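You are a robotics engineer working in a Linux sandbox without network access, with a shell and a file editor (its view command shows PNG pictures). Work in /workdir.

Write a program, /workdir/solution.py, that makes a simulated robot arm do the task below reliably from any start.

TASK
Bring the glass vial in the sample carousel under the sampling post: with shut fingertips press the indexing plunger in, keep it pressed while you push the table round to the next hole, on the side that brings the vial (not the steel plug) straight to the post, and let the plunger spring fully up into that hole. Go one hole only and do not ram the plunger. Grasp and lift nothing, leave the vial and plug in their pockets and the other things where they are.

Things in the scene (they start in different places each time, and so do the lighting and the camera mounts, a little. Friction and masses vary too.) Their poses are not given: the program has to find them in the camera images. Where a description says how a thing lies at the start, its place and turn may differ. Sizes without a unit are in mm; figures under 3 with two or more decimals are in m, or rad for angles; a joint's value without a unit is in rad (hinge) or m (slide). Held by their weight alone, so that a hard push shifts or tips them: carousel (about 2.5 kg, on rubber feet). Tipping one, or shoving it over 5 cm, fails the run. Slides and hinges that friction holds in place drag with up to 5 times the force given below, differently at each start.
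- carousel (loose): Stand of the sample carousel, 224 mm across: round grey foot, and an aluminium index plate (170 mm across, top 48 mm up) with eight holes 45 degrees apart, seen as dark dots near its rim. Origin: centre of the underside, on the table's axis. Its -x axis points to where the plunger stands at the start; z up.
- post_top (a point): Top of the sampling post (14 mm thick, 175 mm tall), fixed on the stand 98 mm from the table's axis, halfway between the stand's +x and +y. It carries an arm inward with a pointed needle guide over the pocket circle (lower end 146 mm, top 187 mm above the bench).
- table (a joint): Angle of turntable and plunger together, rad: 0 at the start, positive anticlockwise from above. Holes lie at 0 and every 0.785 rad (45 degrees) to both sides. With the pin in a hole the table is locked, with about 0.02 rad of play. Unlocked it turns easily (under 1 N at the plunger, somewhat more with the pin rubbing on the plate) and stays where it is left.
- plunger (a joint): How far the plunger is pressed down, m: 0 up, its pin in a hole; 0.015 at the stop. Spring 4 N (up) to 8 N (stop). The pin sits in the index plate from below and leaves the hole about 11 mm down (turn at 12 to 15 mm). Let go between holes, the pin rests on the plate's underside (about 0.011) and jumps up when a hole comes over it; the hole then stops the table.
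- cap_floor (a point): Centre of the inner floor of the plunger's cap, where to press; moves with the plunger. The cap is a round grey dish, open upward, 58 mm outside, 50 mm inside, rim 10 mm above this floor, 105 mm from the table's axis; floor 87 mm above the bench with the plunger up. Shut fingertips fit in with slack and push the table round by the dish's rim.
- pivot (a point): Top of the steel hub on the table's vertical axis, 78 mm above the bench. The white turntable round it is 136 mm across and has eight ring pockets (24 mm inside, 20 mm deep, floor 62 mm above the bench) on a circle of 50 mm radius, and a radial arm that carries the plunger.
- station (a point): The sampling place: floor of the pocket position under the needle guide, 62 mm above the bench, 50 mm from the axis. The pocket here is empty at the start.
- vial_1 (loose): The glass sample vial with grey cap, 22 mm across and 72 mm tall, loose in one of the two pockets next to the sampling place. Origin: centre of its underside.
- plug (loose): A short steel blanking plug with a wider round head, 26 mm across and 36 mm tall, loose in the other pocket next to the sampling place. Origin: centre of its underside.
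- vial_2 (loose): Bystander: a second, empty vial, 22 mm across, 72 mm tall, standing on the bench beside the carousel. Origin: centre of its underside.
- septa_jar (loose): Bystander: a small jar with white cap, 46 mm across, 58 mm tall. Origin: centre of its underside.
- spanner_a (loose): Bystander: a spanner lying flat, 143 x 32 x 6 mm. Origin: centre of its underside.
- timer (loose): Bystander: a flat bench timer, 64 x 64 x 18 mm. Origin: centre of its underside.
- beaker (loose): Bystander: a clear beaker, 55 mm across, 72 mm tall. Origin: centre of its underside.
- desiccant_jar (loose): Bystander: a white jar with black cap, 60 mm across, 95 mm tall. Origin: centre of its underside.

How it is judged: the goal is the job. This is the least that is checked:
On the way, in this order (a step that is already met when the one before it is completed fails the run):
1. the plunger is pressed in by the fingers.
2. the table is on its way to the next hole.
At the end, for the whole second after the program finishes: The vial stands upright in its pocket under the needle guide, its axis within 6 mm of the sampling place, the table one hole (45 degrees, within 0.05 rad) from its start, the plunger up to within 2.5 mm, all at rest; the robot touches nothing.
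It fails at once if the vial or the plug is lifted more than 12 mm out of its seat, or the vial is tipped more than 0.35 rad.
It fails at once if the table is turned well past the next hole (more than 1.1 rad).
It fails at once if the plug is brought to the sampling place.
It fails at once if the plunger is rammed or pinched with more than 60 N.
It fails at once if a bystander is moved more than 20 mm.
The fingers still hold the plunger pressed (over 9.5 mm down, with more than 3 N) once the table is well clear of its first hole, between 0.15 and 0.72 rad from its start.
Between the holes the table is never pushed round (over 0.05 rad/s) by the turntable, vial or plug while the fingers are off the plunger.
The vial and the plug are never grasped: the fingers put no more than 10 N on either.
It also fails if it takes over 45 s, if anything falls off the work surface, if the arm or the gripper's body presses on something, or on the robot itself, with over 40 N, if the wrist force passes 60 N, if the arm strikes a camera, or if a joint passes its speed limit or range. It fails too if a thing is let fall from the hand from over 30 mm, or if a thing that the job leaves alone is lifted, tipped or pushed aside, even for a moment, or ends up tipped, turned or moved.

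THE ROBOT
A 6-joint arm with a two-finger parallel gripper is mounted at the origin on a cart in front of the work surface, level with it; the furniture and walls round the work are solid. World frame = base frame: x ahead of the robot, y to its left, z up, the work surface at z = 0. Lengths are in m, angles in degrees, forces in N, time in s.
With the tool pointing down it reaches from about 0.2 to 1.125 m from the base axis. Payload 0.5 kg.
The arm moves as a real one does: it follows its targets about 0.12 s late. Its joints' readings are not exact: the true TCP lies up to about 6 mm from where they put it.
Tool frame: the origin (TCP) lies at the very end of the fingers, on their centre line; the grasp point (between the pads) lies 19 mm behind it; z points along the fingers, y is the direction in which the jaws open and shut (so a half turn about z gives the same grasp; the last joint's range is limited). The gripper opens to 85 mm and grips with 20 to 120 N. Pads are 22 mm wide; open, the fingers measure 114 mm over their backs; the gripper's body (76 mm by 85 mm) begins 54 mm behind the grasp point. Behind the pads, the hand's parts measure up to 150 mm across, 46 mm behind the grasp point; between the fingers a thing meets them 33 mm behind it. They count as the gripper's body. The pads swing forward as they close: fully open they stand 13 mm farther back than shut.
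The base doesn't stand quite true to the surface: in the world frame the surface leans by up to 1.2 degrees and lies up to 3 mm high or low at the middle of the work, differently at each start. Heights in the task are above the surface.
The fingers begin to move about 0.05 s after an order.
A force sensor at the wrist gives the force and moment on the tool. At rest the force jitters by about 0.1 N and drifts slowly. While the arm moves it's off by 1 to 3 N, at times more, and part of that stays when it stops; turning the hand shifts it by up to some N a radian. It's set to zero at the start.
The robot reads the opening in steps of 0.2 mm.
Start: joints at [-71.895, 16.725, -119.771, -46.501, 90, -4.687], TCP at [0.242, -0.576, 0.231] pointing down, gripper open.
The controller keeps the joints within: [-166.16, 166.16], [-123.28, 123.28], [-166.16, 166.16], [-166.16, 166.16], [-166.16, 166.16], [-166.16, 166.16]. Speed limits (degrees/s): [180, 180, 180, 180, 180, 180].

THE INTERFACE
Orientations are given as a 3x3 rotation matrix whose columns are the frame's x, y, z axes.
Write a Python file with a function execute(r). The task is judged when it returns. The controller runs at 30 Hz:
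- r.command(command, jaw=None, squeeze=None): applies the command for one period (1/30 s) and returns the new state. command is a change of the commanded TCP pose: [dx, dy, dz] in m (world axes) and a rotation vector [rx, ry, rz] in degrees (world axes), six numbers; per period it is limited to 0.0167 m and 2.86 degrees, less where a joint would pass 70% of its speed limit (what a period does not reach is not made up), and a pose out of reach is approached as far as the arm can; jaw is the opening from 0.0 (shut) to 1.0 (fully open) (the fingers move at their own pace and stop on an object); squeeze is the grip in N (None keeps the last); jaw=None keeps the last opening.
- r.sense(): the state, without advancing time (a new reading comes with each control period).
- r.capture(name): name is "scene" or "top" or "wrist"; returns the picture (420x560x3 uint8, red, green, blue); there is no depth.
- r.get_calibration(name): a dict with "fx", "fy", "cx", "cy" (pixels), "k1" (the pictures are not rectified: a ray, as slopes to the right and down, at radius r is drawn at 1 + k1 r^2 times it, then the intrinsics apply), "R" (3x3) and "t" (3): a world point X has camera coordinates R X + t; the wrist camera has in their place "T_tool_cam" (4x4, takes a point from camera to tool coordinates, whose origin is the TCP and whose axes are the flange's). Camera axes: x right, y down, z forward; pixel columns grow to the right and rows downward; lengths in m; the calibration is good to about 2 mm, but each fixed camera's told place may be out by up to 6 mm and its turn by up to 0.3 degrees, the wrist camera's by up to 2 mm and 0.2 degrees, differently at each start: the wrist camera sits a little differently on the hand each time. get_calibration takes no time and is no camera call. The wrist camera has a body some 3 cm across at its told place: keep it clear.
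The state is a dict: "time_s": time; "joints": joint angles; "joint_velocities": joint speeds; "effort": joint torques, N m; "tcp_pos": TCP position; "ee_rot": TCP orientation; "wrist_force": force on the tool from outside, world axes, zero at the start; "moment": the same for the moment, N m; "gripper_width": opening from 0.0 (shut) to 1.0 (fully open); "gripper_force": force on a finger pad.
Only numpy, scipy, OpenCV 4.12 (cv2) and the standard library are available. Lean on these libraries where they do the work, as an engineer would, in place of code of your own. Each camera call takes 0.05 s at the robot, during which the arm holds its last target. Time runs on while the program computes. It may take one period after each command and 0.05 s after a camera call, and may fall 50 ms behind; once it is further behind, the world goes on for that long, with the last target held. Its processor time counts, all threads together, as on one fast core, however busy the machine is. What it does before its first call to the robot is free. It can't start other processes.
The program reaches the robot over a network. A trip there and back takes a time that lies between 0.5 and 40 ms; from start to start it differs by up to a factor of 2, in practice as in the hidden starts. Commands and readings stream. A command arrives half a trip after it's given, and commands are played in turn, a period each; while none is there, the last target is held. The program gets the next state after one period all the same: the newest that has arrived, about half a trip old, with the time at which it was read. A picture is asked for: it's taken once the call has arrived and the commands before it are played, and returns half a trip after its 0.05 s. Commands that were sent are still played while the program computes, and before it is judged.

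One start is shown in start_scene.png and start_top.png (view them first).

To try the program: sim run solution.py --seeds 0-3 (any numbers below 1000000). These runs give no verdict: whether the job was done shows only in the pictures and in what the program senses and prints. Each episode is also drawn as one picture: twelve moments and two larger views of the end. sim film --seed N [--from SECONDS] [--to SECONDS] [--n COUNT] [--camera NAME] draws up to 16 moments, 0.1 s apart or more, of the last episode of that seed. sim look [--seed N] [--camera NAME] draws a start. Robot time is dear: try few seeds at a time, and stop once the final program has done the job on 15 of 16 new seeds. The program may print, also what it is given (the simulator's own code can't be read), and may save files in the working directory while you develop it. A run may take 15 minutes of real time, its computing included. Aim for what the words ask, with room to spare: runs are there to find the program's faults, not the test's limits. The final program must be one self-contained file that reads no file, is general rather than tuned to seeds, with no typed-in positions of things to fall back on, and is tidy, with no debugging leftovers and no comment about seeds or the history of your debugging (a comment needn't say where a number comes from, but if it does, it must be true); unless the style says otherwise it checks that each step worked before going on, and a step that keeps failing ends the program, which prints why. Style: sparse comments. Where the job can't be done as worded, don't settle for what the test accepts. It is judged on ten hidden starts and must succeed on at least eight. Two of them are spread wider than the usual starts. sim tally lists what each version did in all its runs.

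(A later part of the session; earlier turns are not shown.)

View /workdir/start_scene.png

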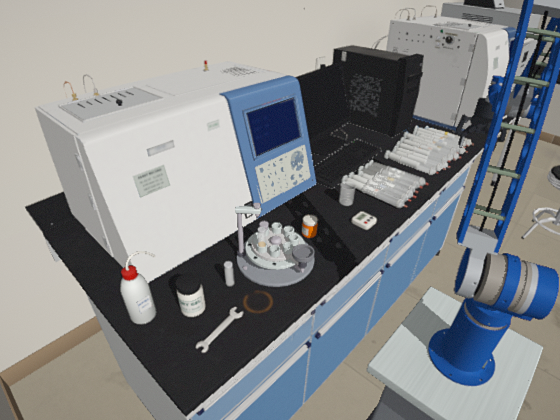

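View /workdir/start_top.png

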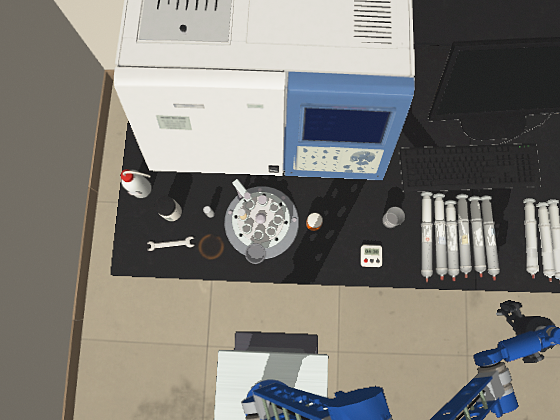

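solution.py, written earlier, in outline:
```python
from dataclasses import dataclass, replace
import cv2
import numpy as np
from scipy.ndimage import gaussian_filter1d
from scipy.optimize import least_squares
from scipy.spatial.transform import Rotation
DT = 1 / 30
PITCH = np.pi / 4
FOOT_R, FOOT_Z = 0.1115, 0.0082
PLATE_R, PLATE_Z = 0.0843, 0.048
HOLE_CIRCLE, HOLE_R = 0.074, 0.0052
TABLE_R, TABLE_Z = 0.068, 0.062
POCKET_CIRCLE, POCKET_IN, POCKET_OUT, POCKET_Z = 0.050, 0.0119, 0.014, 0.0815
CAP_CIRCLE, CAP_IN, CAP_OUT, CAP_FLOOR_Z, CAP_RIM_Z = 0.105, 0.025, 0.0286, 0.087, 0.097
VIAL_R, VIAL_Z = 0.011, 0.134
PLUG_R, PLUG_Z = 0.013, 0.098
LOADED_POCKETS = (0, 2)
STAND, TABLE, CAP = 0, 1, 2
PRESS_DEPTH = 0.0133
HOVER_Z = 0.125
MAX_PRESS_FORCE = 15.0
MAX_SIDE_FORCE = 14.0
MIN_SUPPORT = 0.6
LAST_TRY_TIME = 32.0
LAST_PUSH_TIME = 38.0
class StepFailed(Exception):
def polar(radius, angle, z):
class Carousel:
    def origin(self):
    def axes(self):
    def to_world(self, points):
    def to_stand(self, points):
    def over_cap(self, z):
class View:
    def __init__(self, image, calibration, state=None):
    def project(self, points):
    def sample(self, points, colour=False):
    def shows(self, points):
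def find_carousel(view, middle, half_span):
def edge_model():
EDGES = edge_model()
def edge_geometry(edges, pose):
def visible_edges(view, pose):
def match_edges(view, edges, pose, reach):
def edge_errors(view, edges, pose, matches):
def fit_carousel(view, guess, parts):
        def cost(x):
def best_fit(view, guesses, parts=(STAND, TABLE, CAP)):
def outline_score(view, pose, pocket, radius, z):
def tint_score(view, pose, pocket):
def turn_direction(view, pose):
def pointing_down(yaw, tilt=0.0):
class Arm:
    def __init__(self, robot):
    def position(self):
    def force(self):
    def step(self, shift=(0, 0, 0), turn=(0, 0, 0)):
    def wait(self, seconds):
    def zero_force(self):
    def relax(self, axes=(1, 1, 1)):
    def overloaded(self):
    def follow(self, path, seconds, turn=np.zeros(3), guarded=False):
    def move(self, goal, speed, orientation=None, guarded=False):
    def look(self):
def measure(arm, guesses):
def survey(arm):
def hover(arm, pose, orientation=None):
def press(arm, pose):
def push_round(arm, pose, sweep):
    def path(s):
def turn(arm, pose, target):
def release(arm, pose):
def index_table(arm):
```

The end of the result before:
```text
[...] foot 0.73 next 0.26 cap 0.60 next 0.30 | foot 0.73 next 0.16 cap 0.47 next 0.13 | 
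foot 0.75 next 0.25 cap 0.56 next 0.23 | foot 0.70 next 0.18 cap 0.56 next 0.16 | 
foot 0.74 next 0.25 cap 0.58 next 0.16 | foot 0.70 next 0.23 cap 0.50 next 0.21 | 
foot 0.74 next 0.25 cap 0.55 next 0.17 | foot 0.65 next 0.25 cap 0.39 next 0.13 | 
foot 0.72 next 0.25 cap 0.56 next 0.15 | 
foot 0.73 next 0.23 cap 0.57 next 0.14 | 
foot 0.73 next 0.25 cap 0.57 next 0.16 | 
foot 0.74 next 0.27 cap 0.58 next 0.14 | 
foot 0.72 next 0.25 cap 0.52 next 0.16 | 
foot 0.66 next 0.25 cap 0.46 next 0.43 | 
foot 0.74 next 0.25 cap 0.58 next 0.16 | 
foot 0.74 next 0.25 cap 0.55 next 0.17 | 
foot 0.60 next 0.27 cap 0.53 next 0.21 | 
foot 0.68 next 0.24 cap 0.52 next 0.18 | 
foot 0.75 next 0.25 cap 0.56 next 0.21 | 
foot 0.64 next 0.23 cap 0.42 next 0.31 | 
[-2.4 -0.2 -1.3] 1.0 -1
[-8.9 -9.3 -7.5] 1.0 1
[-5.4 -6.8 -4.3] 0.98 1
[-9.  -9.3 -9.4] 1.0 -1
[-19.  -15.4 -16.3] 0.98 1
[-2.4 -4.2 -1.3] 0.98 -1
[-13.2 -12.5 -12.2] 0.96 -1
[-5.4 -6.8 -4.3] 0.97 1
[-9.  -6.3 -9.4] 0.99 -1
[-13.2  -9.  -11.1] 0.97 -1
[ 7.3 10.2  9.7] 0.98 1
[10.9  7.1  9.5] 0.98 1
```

```bash
cd /workdir; sed -n '255,500p' solution.py; python3 -m pyflakes solution.py 2>&1 | head -3; sim run solution.py --seeds 1000-1007
```

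```text
    play = np.mgrid[-4:5, -4:5, 0:1].reshape(3, -1).T * 0.0005
    centres = (polar(POCKET_CIRCLE, pocket * PITCH + pose.angle, z) + play)[:, None]
    around = np.radians(np.arange(0, 360, 6))
    inner, outer = (view.sample(pose.to_world(centres + polar(radius + d, around, 0)), colour=True)
                    for d in (-0.0009, 0.0009))
    flat = abs(inner - np.median(inner, axis=1, keepdims=True)).max(-1) < 25
    return (flat * np.minimum(abs(inner - outer).max(-1) / 15, 1)).mean(1).max()


def tint_score(view, pose, pocket):
    """How strongly the pocket's content is coloured, against the white turntable."""
    white = view.sample(pose.to_world(polar(0.026, np.arange(32)[None] * np.pi / 16, TABLE_Z)), colour=True)
    heights = np.linspace(TABLE_Z + 0.008, PLUG_Z, 8)
    axis = polar(POCKET_CIRCLE, pocket * PITCH + pose.angle, heights)[:, None]
    colours = view.sample(pose.to_world(axis + polar(0.005, np.arange(8) * PITCH, 0)), colour=True)
    colours = (colours + 10) / (np.median(white[0], axis=0) + 10)
    return np.percentile(1 - colours.min(-1) / colours.max(-1), 75)


def turn_direction(view, pose):
    """+1 or -1, the way that brings the vial to the post; 0 if the picture leaves doubt."""
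    tall = [outline_score(view, pose, k, VIAL_R, VIAL_Z) - outline_score(view, pose, k, PLUG_R, PLUG_Z)
            for k in LOADED_POCKETS]
    tint = [tint_score(view, pose, k) for k in LOADED_POCKETS]
    evidence = (tall[0] - tall[1]) + 2 * (tint[0] - tint[1])
    return int(np.sign(evidence)) if abs(evidence) > 0.3 else 0


def pointing_down(yaw, tilt=0.0):
    return Rotation.from_euler("ZYX", [yaw, -tilt, np.pi])


class Arm:
    """Smooth moves with shut fingers, each relative to where the arm stands."""

    def __init__(self, robot):
        self.robot = robot
        self.state = robot.sense()
        self.target = self.position
        self.force_zero = np.zeros(3)

    @property
    def position(self):
        return np.array(self.state["tcp_pos"])

    @property
    def force(self):
        return np.asarray(self.state["wrist_force"]) - self.force_zero

    def step(self, shift=(0, 0, 0), turn=(0, 0, 0)):
        self.state = self.robot.command(np.r_[shift, turn], jaw=0.0)
        self.target = self.target + shift

    def wait(self, seconds):
        """Hold still; returns the mean force over the last periods."""
        forces = []
        for _ in range(round(seconds / DT)):
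            self.step()
            forces.append(self.force)
        return np.mean(forces[-4:], axis=0)

    def zero_force(self):
        self.force_zero = self.force_zero + self.wait(0.2)

    def relax(self, axes=(1, 1, 1)):
        """Take back the part of the commands that the arm has not carried out."""
        lag = (self.target - self.position) * axes
        for _ in range(3):
            self.step(-lag / 3)
        self.wait(0.3)

    def overloaded(self):
        return self.force[2] > MAX_PRESS_FORCE or np.hypot(*self.force[:2]) > MAX_SIDE_FORCE

    def follow(self, path, seconds, turn=np.zeros(3), guarded=False):
        """Run along path(0..1) and settle; a guarded move gives up, returning False, on overload."""
        eased = 0.5 - 0.5 * np.cos(np.linspace(0, np.pi, int(max(seconds, 0.3) / DT) + 2))
        for a, b in zip(eased, eased[1:]):
            self.step(path(b) - path(a), turn * (b - a))
            if guarded and self.overloaded():
                self.relax()
                return False
        self.wait(0.35)
        return True

    def move(self, goal, speed, orientation=None, guarded=False):
        shift, turn = goal - self.position, np.zeros(3)
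        if orientation is not None:
            turn = (orientation * Rotation.from_matrix(self.state["ee_rot"]).inv()).as_rotvec(degrees=True)
        seconds = max(np.linalg.norm(shift) / speed, np.linalg.norm(turn) / 35)
        return self.follow(lambda s: s * shift, seconds, turn, guarded)

    def look(self):
        image = self.robot.capture("wrist")
        self.step()
        return View(image, self.robot.get_calibration("wrist"), self.state)


def measure(arm, guesses):
    for _ in range(2):
        pose = best_fit(arm.look(), guesses)
        if pose is not None:
            return pose
    raise StepFailed("the wrist picture does not match the carousel")


def survey(arm):
    """Find the carousel and the way to turn it."""
    top = View(arm.robot.capture("top"), arm.robot.get_calibration("top"))
    rough = find_carousel(top, middle=(0.6, 0.0), half_span=(0.45, 0.7))
    for height, swing in ((0.29, 0.0), (0.26, 0.5), (0.26, -0.5)):
        spot = rough.to_world(np.array([-CAP_CIRCLE - 0.015, 0, height]))
        arm.move(spot, 0.22, pointing_down(rough.yaw + swing, np.radians(21)))
        view = arm.look()
        rough = find_carousel(view, middle=(rough.x, rough.y), half_span=(0.16, 0.16))
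        guesses = [replace(rough, yaw=rough.yaw + d) for d in (0, 0.06, -0.06, 0.12, -0.12)]
        pose = best_fit(view, guesses, parts=(STAND, TABLE))
        direction = 0 if pose is None else turn_direction(view, pose)
        if direction:
            return replace(pose, depth=0.0), direction
    raise StepFailed("could not make out the carousel and tell the vial from the plug")


def hover(arm, pose, orientation=None):
    """Stand over the middle of the cap and measure from there."""
    for _ in range(3):
        arm.move(pose.over_cap(HOVER_Z), 0.08, orientation)
        pose = measure(arm, [pose])
        if np.linalg.norm((pose.over_cap(HOVER_Z) - arm.position)[:2]) < 0.003:
            return pose
    raise StepFailed("the fingers do not come to stand over the cap")


def press(arm, pose):
    """Press the plunger to turning depth; returns the new pose, or None if that did not work."""
    if arm.state["gripper_width"] > 0.05:
        raise StepFailed("the fingers do not shut")
    arm.zero_force()
    # The first stroke ends short, since the fingertips' height is known only to a few mm.
    margin = 0.004
    for depth, speed in ((pose.depth, 0.035), (PRESS_DEPTH, 0.012)):
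        if not arm.move(pose.over_cap(CAP_FLOOR_Z + margin - depth), speed, guarded=True):
            return None
    depth = max(pose.depth, PRESS_DEPTH - margin)
    for _ in range(5):
        pose = measure(arm, [replace(pose, depth=depth + d) for d in (0, -0.005, 0.004)])
        if abs(PRESS_DEPTH - pose.depth) < 0.0007:
            return pose if arm.wait(0.15)[2] > 3 else None
        goal = arm.position - pose.axes[:, 2] * (PRESS_DEPTH - pose.depth)
        if not arm.move(goal, 0.006, guarded=True):
            return None
        depth = PRESS_DEPTH
    return None


def push_round(arm, pose, sweep):
    """Carry the fingertips round the table's axis, trimming the plunger's depth on the way."""
    start = pose.to_stand(arm.position)
    radius, bearing = np.hypot(*start[:2]), np.arctan2(start[1], start[0])
    sink = np.clip(PRESS_DEPTH - pose.depth, -0.002, 0.002)

    def path(s):
        return pose.to_world(polar(radius, bearing + s * sweep, start[2] - s * sink))

    return arm.follow(path, abs(sweep) / 0.25, guarded=True)


def turn(arm, pose, target):
    """Turn the pressed table to the target angle; returns the last pose and whether it got there."""
    extra, sweep = 0.0, 0.0
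    for _ in range(14):
        error = target - pose.angle
        if abs(error) < 0.005:
            return pose, True
        if arm.state["time_s"] > LAST_PUSH_TIME:
            break
        if error * sweep < 0:
            arm.relax(axes=(1, 1, 0))
            extra = 0.0
        # Long pushes end short of the hole, so that it is met from one side.
        reach = min(abs(error) - 0.02, 0.28) if abs(error) > 0.06 else abs(error) + extra
        sweep = np.sign(error) * reach
        before = pose.angle
        free = push_round(arm, pose, sweep)
        shares = np.linspace(1, 0, 2 + int(reach / 0.04))
        pose = measure(arm, [replace(pose, angle=before + s * sweep) for s in shares])
        if not free or pose.depth < 0.0113:
            break
        # Joint friction and the slack in the dish can swallow a short push.
        extra = 0.01 if (pose.angle - before) / sweep < 0.25 else 0.0
    return pose, False


def release(arm, pose):
    """Let the plunger up gently, leave the cap and measure the result."""
    up = pose.axes[:, 2]
    arm.relax(axes=(1, 1, 0))
    # Joint friction draws the rising hand towards the base.
    arm.step(polar(0.0015, np.arctan2(arm.position[1], arm.position[0]), 0))
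    arm.move(arm.position + 0.016 * up, 0.015)
    arm.move(arm.position + (HOVER_Z - pose.to_stand(arm.position)[2]) * up, 0.06)
    return measure(arm, [replace(pose, depth=d) for d in (0, 0.010, 0.005)])


def index_table(arm):
    pose, direction = survey(arm)
    pose = hover(arm, pose, pointing_down(pose.yaw))
    hole = direction * PITCH
    aims = [hole, hole + 0.008, hole - 0.008]
    for _ in range(4):
        pressed, arrived = press(arm, pose), False
        if pressed is None:
            trouble = "the plunger could not be pressed in"
        else:
            pose, arrived = turn(arm, pressed, aims[0])
            trouble = "the pin did not enter the hole" if arrived else "the table did not turn to the hole"
        pose = release(arm, pose)
        if abs(pose.angle - hole) < 0.03 and pose.depth < 0.002:
            return pose
        if arrived:
            aims.append(aims.pop(0))
        if arm.state["time_s"] > LAST_TRY_TIME:
            break
        print(f"Trying again: {trouble}.")
        pose = hover(arm, pose)
    raise StepFailed(trouble)


def execute(r):
    arm = Arm(r)
    try:
        pose = index_table(arm)
        print(f"Done: table at {pose.angle:+.3f} rad, plunger {pose.depth * 1000:.1f} mm down.")
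    except StepFailed as reason:
        print(f"Stopped: {reason}.")
    arm.move(arm.position + [0, 0, 0.04], 0.08)
seed 1000: ran (21.14 s, 0.12 s of it while the program computed)
  peaks (forces smoothed over 0.04 s; joint_speed as a share of its limit): {'wrist_N': 7.27, 'joint_speed': 0.31}
  printed:
    Done: table at -0.777 rad, plunger -0.0 mm down.
seed 1001: ran (20.14 s, 0.12 s of it while the program computed)
  peaks (forces smoothed over 0.04 s; joint_speed as a share of its limit): {'wrist_N': 8.42, 'joint_speed': 0.19}
  printed:
    Done: table at -0.783 rad, plunger -0.2 mm down.
seed 1002: ran (20.67 s, 0.17 s of it while the program computed)
  peaks (forces smoothed over 0.04 s; joint_speed as a share of its limit): {'wrist_N': 7.62, 'joint_speed': 0.22}
  printed:
    Done: table at +0.783 rad, plunger -0.1 mm down.
seed 1003: ran (20.11 s, 0.33 s of it while the program computed)
  peaks (forces smoothed over 0.04 s; joint_speed as a share of its limit): {'wrist_N': 9.23, 'joint_speed': 0.16}
  printed:
    Done: table at -0.783 rad, plunger -0.2 mm down.
seed 1004: ran (20.87 s, 0.06 s of it while the program computed)
  peaks (forces smoothed over 0.04 s; joint_speed as a share of its limit): {'wrist_N': 7.52, 'joint_speed': 0.25}
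  printed:
    Done: table at +0.780 rad, plunger -0.0 mm down.
seed 1005: ran (20.62 s, 0.05 s of it while the program computed)
  peaks (forces smoothed over 0.04 s; joint_speed as a share of its limit): {'wrist_N': 7.42, 'joint_speed': 0.23}
  printed:
    Done: table at +0.779 rad, plunger -0.4 mm down.
seed 1006: ran (20.14 s, 0.12 s of it while the program computed)
  peaks (forces smoothed over 0.04 s; joint_speed as a share of its limit): {'wrist_N': 7.61, 'joint_speed': 0.23}
  printed:
    Done: table at -0.787 rad, plunger -0.3 mm down.
seed 1007: ran (20.97 s, 0.06 s of it while the program computed)
  peaks (forces smoothed over 0.04 s; joint_speed as a share of its limit): {'wrist_N': 9.89, 'joint_speed': 0.32}
  printed:
    Done: table at +0.784 rad, plunger -0.1 mm down.
seed 1000 drawn, picture: /workdir/pics/film_24_1000.png
seed 1001 drawn, picture: /workdir/pics/film_24_1001.png
seed 1002 drawn, picture: /workdir/pics/film_24_1002.png
seed 1003 drawn, picture: /workdir/pics/film_24_1003.png
seed 1004 drawn, picture: /workdir/pics/film_24_1004.png
seed 1005 drawn, picture: /workdir/pics/film_24_1005.png
seed 1006 drawn, picture: /workdir/pics/film_24_1006.png
seed 1007 drawn, picture: /workdir/pics/film_24_1007.png
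8 run
```

```bash
cd /workdir; cat > ends.py <<'E'
import cv2,glob,sys,numpy as np
T=[]
for s in range(int(sys.argv[1]),int(sys.argv[2])+1):
    im=cv2.imread(sorted(glob.glob(f'pics/film_*_{s}.png'))[-1])
    a=im[675:1035,60:600]; b=cv2.resize(im[810:990,720:990],None,fx=2,fy=2,interpolation=cv2.INTER_CUBIC)
    t=np.hstack([a,b]); cv2.putText(t,str(s),(5,350),0,.8,(0,255,255),2); T.append(t)
cv2.imwrite('m.png',np.vstack([np.hstack(T[i:i+2]) for i in range(0,len(T),2)]))
E
python3 ends.py 1000 1007
```

View /workdir/m.png

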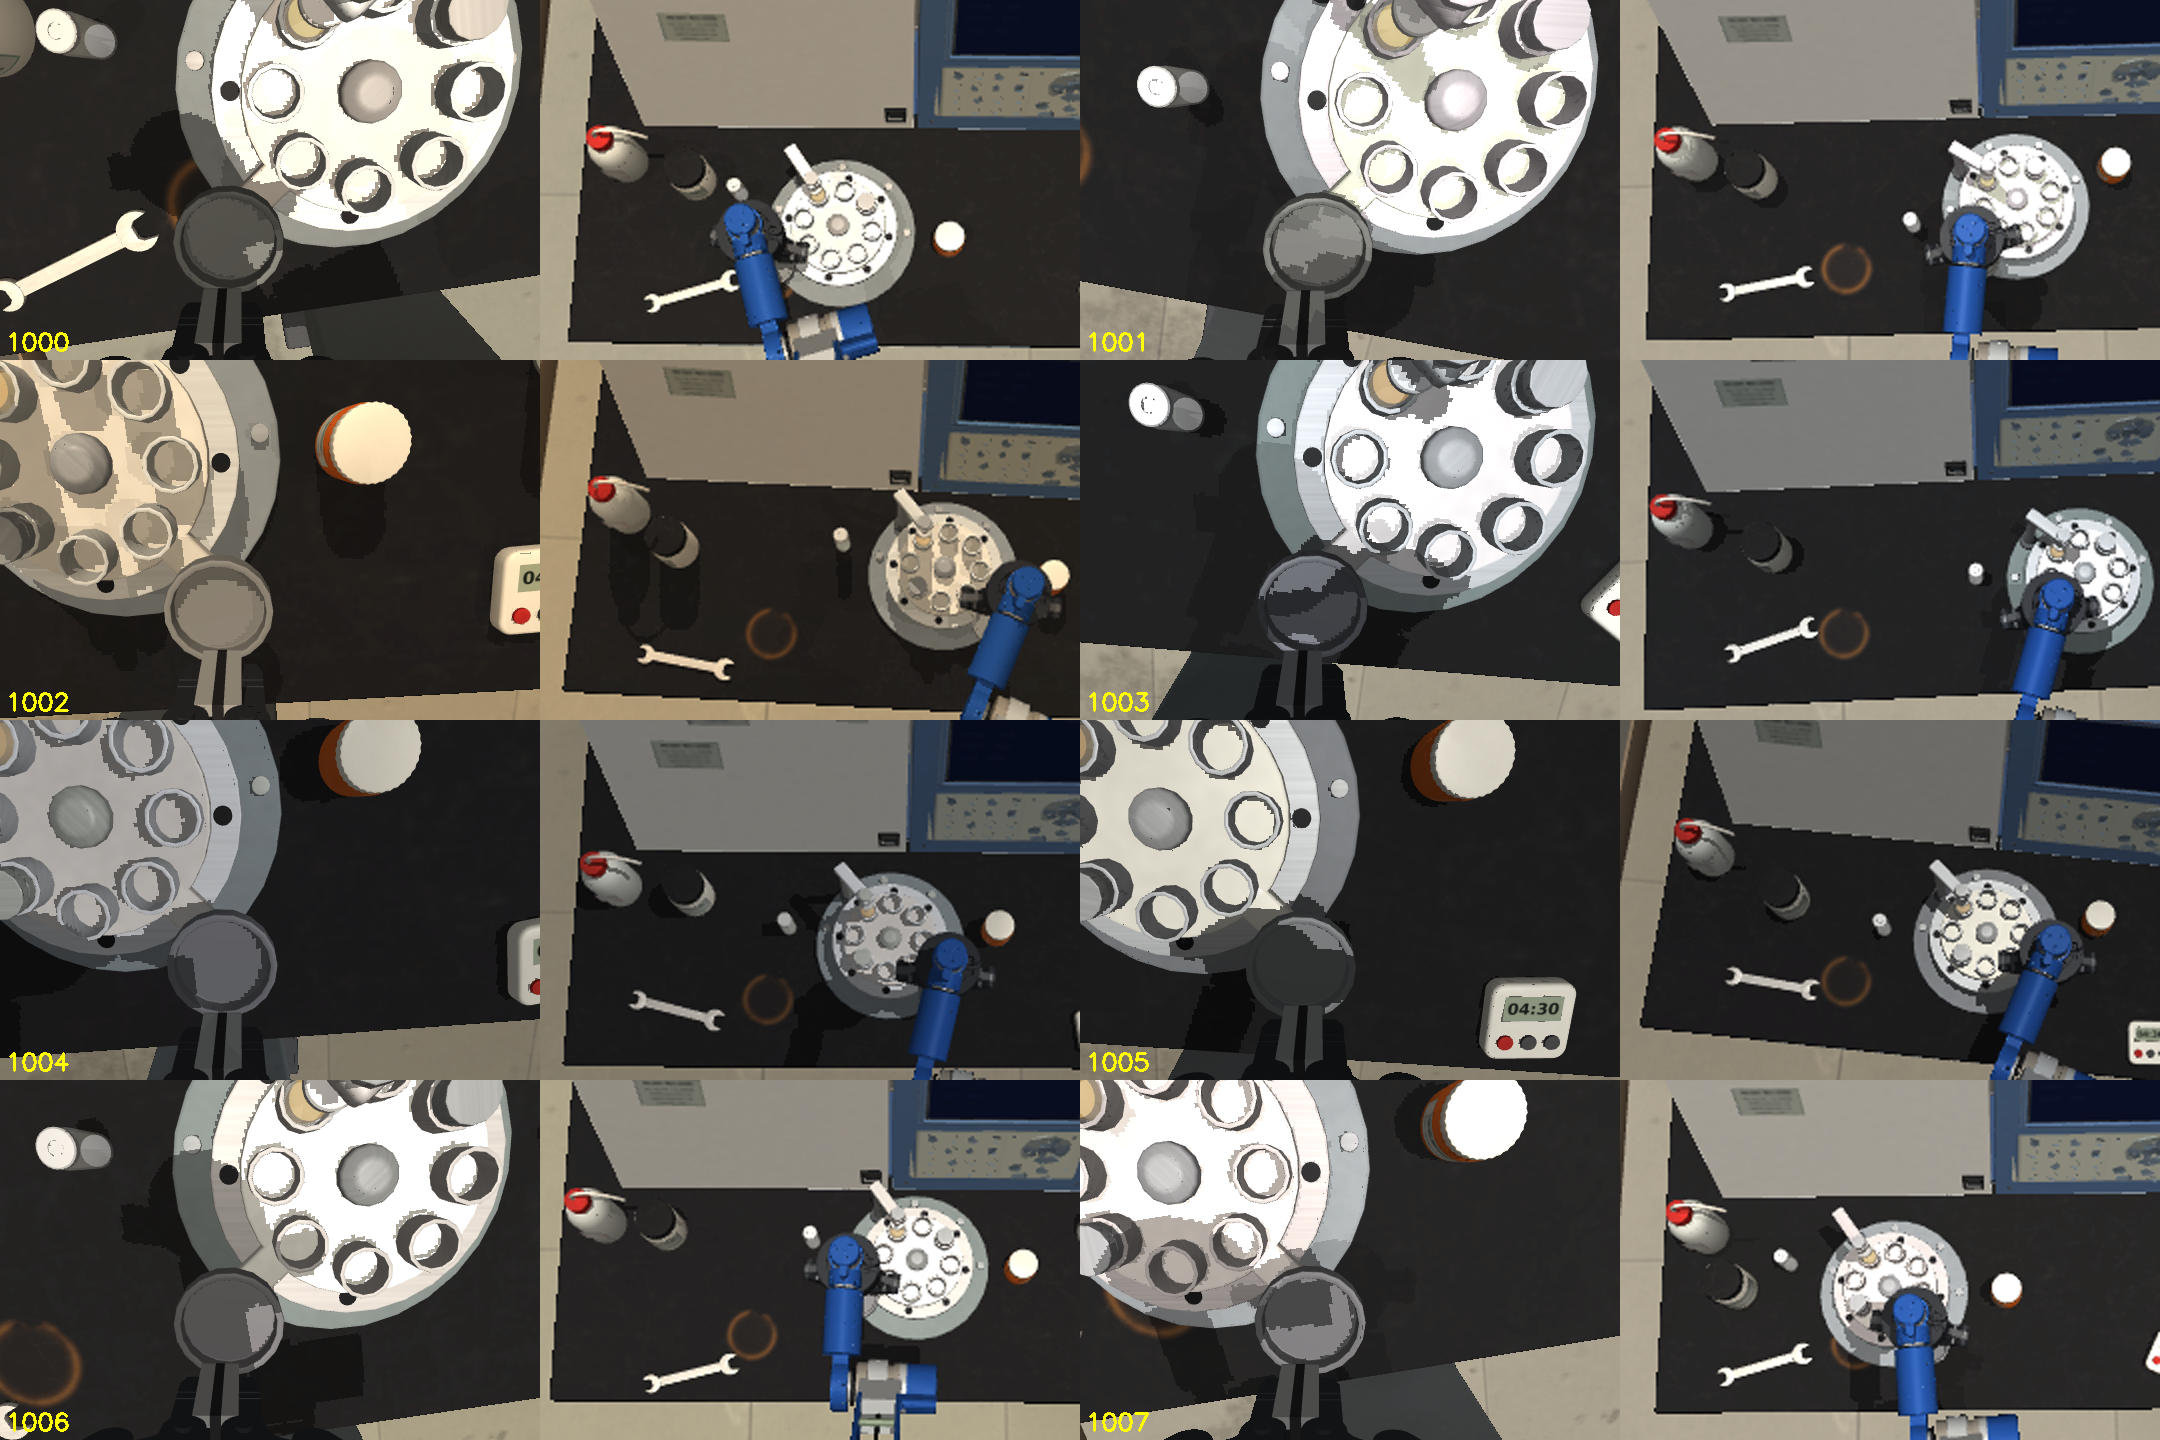

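```bash
cd /workdir; cat solution.py wrap.py > dev.py; sim run dev.py --seeds 1005; python3 -c "
import pickle,glob,cv2,numpy as np
d=pickle.load(open(sorted(glob.glob('d/r_*'))[-1],'rb')); im=[v[1][...,::-1] for v in d['views'][1:]]
im=[im[0],im[1],im[3],im[-4],im[-2],im[-1]]
cv2.imwrite('m.png',np.vstack([np.hstack(im[:3]),np.hstack(im[3:])]))"
```

View /workdir/m.png

```text
seed 1005: ran (20.64 s, 0.07 s of it while the program computed)
  peaks (forces smoothed over 0.04 s; joint_speed as a share of its limit): {'wrist_N': 7.43, 'joint_speed': 0.23}
  printed:
    t  3.1 sup0.98 xyz 535.6 -8.7 -2.2 yaw 4.69 lean 0.61 -0.10 ang -0.0003 dep -3.83 rel [-22.8  -1.  202.1] F [ 0.1 -0.3  0.1]
    id [[0.89, 0.36, 0.32], [0.33, 0.95, 0.04]]
    t  5.8 sup0.95 xyz 534.0 -7.9 -3.0 yaw 4.67 lean 0.72 0.21 ang -0.0000 dep -0.16 rel [ 1.8 -0.8 39. ] F [ 0.  -0.2 -0. ]
    t  8.9 sup0.93 xyz 533.7 -7.9 -2.9 yaw 4.66 lean 0.74 0.21 ang 0.0005 dep 9.29 rel [ 0.1 -0.1 -0. ] F [-2.2  0.7  5.8]
    t 10.0 sup0.96 xyz 533.7 -7.9 -2.9 yaw 4.66 lean 0.74 0.21 ang 0.0008 dep 13.20 rel [ 0.1 -0.1 -0. ] F [-2.6  0.4  7.1]
    t 11.7 sup0.96 xyz 533.6 -7.9 -2.8 yaw 4.52 lean 0.82 0.21 ang 0.2296 dep 13.34 rel [-0.2 -1.  -0.2] F [-1.3  0.9  6.8]
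    t 13.3 sup0.96 xyz 533.4 -7.8 -2.9 yaw 4.72 lean 0.88 0.26 ang 0.4988 dep 13.47 rel [ 0.6 -1.6 -0.2] F [-1.7  0.3  6.8]
    t 14.8 sup0.95 xyz 533.3 -7.8 -2.9 yaw 4.70 lean 0.92 0.28 ang 0.7619 dep 13.34 rel [ 1.6 -1.6 -0.1] F [-1.9 -0.3  7. ]
    t 15.5 sup0.93 xyz 533.3 -7.8 -2.9 yaw 4.71 lean 0.93 0.26 ang 0.7864 dep 12.81 rel [ 1.7 -1.6 -0.1] F [-2.  -0.6  6.9]
    t 18.5 sup0.94 xyz 533.4 -7.9 -3.2 yaw 4.68 lean 0.90 0.34 ang 0.7788 dep -0.31 rel [ 3.6 -3.4 39.3] F [ 0.1 -0.1 -0. ]
    Done: table at +0.779 rad, plunger -0.3 mm down.
seed 1005 drawn, picture: /workdir/pics/film_25_1005.png
1 run
```

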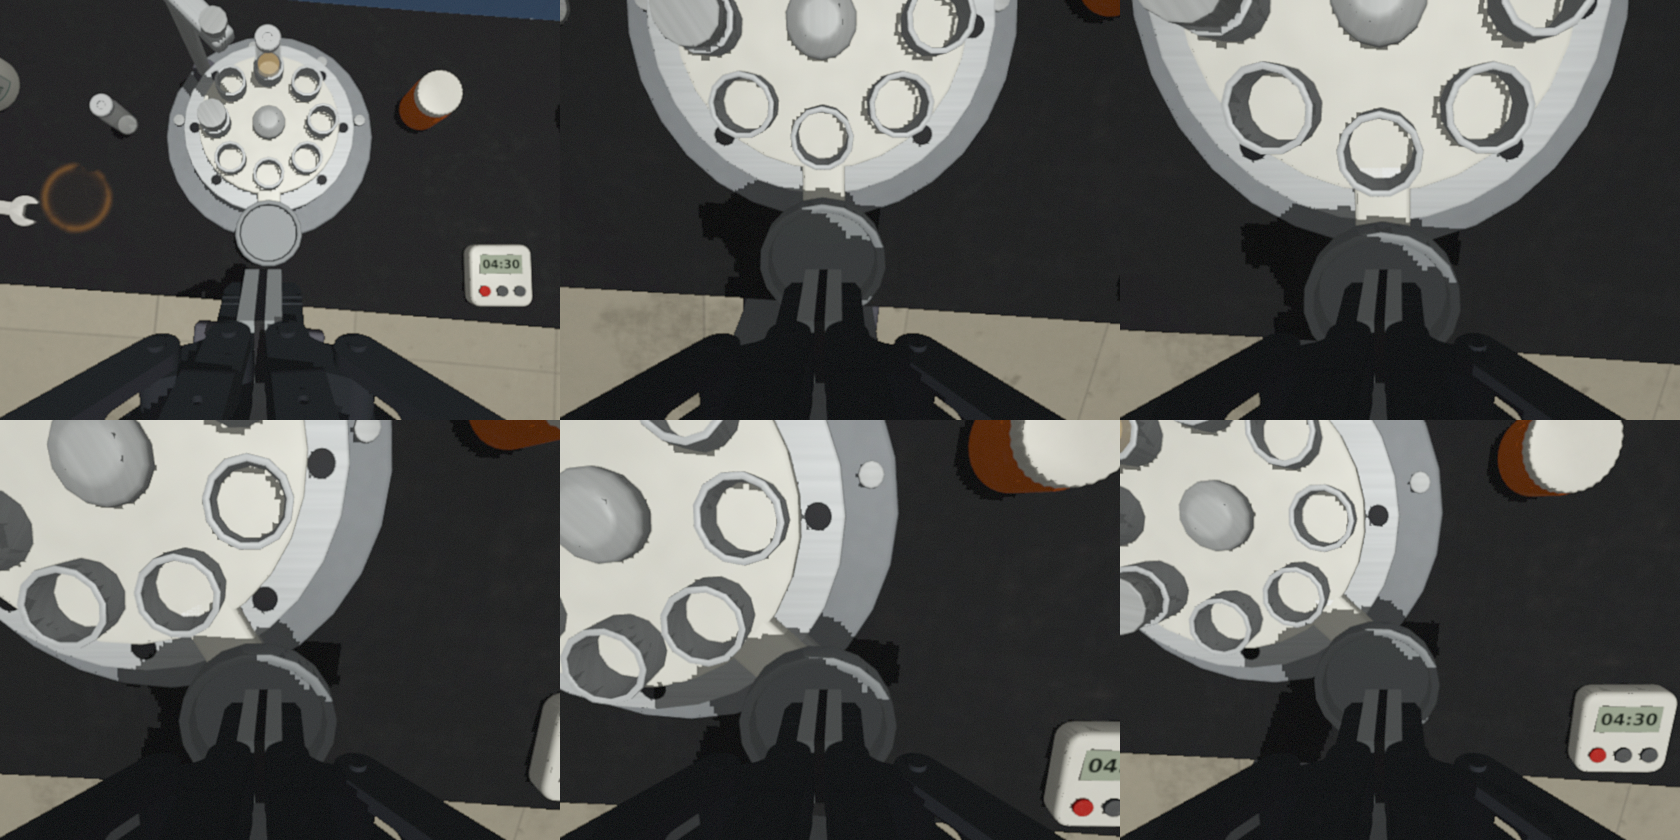

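```bash
cd /workdir; cat > t10.py <<'E'
from solution import *
import pickle,glob
d=pickle.load(open(sorted(glob.glob('d/r_*'))[-1],'rb')); rng=np.random.default_rng(0)
G=[(0,0),(0,.0093),(0,.0132),(.23,.0133),(.5,.0133),(.76,.0133),(.786,.013),(.779,0)]
for k in (1,.8,.65,.5):
    o=[]
    for w,(a,dp) in zip(d['views'][2:],G):
        im=np.clip(w[1]*k+rng.normal(0,1.5*np.sqrt(1-k*k),w[1].shape),0,255)
        p,s=fit_carousel(View(im,*w[2:]),Carousel(.5335,-.008,-.003,.082,.014,.004,a+.01,dp-.002),(0,1,2)); o.append(f'{s:.2f}/{p.depth*1e3:.1f}/{p.angle:.3f}')
    print(k,*o)
E
python3 t10.py
```

```text
1 0.95/-0.2/-0.000 0.93/9.3/0.001 0.96/13.2/0.001 0.96/13.3/0.229 0.96/13.5/0.499 0.95/13.3/0.762 0.93/12.8/0.786 0.94/-0.3/0.779
0.8 0.95/-0.1/-0.000 0.93/9.2/0.001 0.93/13.2/0.001 0.96/13.3/0.230 0.96/13.4/0.499 0.95/13.4/0.762 0.93/12.8/0.786 0.95/-0.3/0.779
0.65 0.91/-0.1/0.000 0.85/9.3/0.001 0.89/13.1/0.001 0.85/13.4/0.229 0.88/13.5/0.499 0.90/13.3/0.762 0.92/12.8/0.786 0.91/-0.2/0.779
0.5 0.80/-0.0/-0.000 0.74/9.3/0.000 0.74/13.2/0.001 0.77/13.5/0.229 0.75/13.3/0.499 0.75/13.5/0.762 0.75/12.9/0.786 0.76/-0.3/0.779
```

```bash
cd /workdir; sim run solution.py --seeds 1008-1015 | grep -v drawn; python3 ends.py 1008 1015; sim tally
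```

View /workdir/m.png

```text
seed 1008: ran (21.08 s, 0.06 s of it while the program computed)
  peaks (forces smoothed over 0.04 s; joint_speed as a share of its limit): {'wrist_N': 7.47, 'joint_speed': 0.27}
  printed:
    Done: table at +0.780 rad, plunger -0.2 mm down.
seed 1009: ran (20.72 s, 0.07 s of it while the program computed)
  peaks (forces smoothed over 0.04 s; joint_speed as a share of its limit): {'wrist_N': 7.53, 'joint_speed': 0.27}
  printed:
    Done: table at +0.781 rad, plunger -0.2 mm down.
seed 1010: ran (20.35 s, 0.07 s of it while the program computed)
  peaks (forces smoothed over 0.04 s; joint_speed as a share of its limit): {'wrist_N': 7.58, 'joint_speed': 0.24}
  printed:
    Done: table at +0.780 rad, plunger -0.2 mm down.
seed 1011: ran (20.56 s, 0.07 s of it while the program computed)
  peaks (forces smoothed over 0.04 s; joint_speed as a share of its limit): {'wrist_N': 7.62, 'joint_speed': 0.26}
  printed:
    Done: table at +0.779 rad, plunger -0.3 mm down.
seed 1012: ran (20.43 s, 0.06 s of it while the program computed)
  peaks (forces smoothed over 0.04 s; joint_speed as a share of its limit): {'wrist_N': 7.44, 'joint_speed': 0.22}
  printed:
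    Done: table at +0.781 rad, plunger -0.1 mm down.
seed 1013: ran (20.57 s, 0.06 s of it while the program computed)
  peaks (forces smoothed over 0.04 s; joint_speed as a share of its limit): {'wrist_N': 7.78, 'joint_speed': 0.24}
  printed:
    Done: table at -0.782 rad, plunger -0.3 mm down.
seed 1014: ran (20.45 s, 0.11 s of it while the program computed)
  peaks (forces smoothed over 0.04 s; joint_speed as a share of its limit): {'wrist_N': 7.42, 'joint_speed': 0.18}
  printed:
    Done: table at +0.776 rad, plunger -0.1 mm down.
seed 1015: ran (20.36 s, 0.06 s of it while the program computed)
  peaks (forces smoothed over 0.04 s; joint_speed as a share of its limit): {'wrist_N': 7.92, 'joint_speed': 0.24}
  printed:
    Done: table at -0.784 rad, plunger -0.2 mm down.
8 run
version 1, probe0.py: 2 runs, on seeds 0-1; peak wrist force 0 N, highest fall 0 mm, largest shift of a thing to be left alone 0 mm
version 2, probe1.py: 2 runs, on seeds 1-2; peak wrist force 1 N, highest fall 0 mm, largest shift of a thing to be left alone 0 mm
version 3, dev.py: 2 runs, on seeds 4-5; peak wrist force 8 N, highest fall 0 mm, largest shift of a thing to be left alone 0 mm
version 4, dev.py: 4 runs, on seeds 4,6-7,11; peak wrist force 8 N, highest fall 0 mm, largest shift of a thing to be left alone 0 mm
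version 5, dev.py: 4 runs, on seeds 6-7,10,12; peak wrist force 8 N, highest fall 0 mm, largest shift of a thing to be left alone 0 mm
version 6, f1.py: 1 runs, on seeds 8; peak wrist force 8 N, highest fall 0 mm, largest shift of a thing to be left alone 0 mm
version 7, f2.py: 1 runs, on seeds 9; peak wrist force 8 N, highest fall 0 mm, largest shift of a thing to be left alone 0 mm
version 8, solution.py as it stands: 16 runs, on seeds 1000-1015; peak wrist force 10 N, highest fall 0 mm, largest shift of a thing to be left alone 0 mm
version 9, dev.py: 1 runs, on seeds 1005; peak wrist force 7 N, highest fall 0 mm, largest shift of a thing to be left alone 0 mm
```

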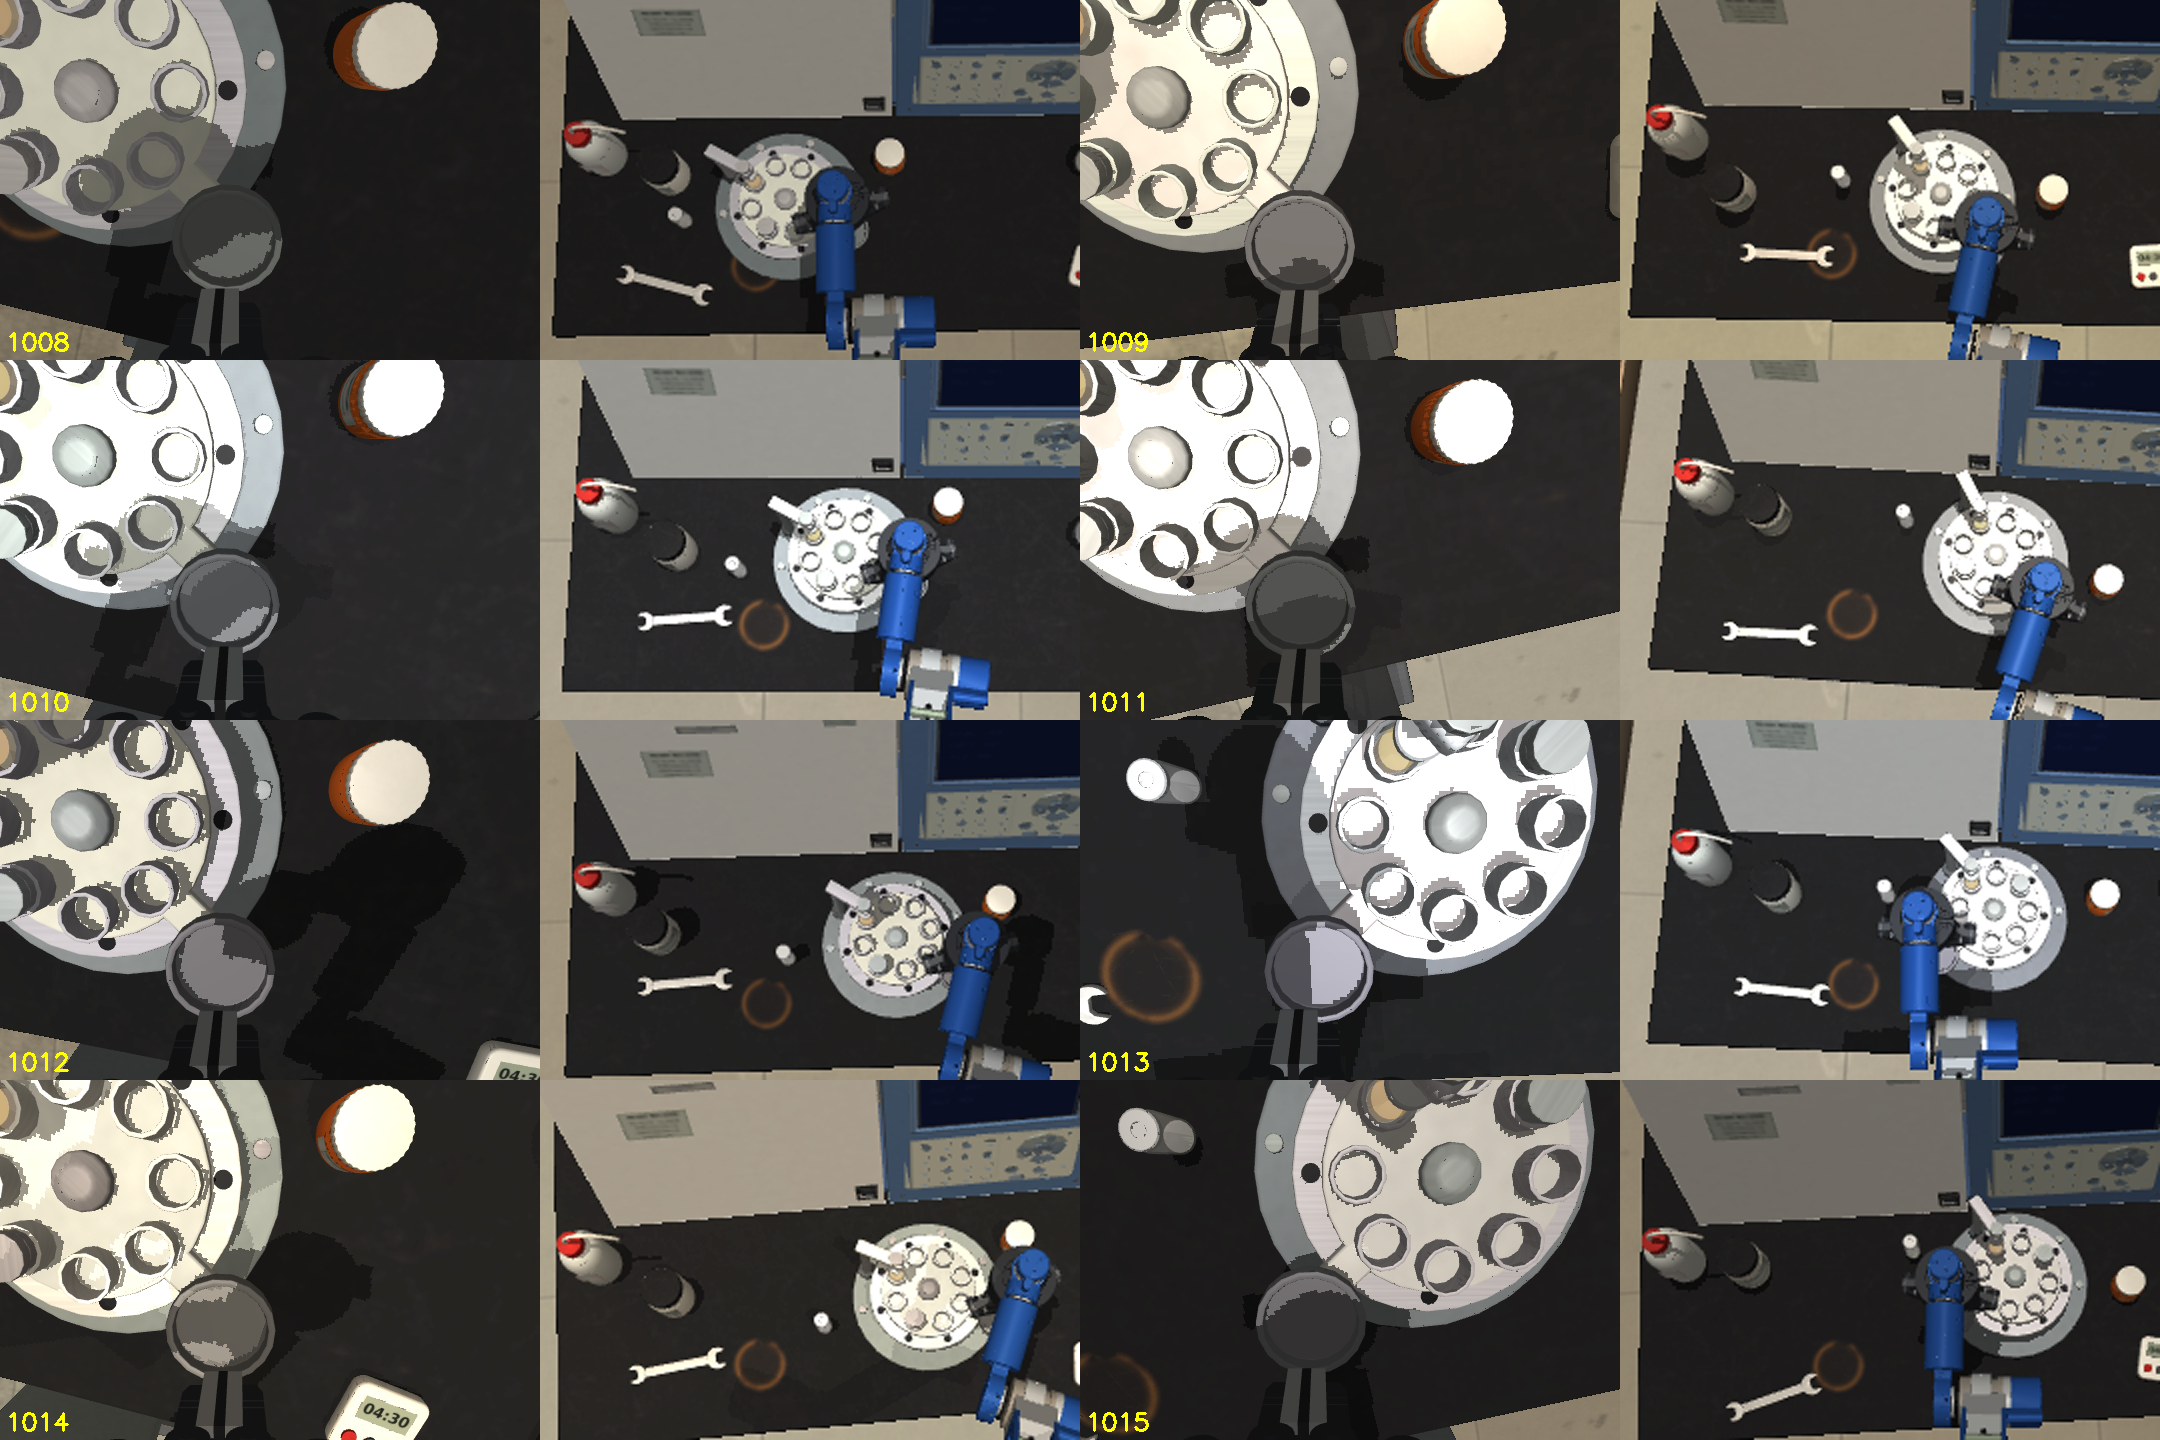

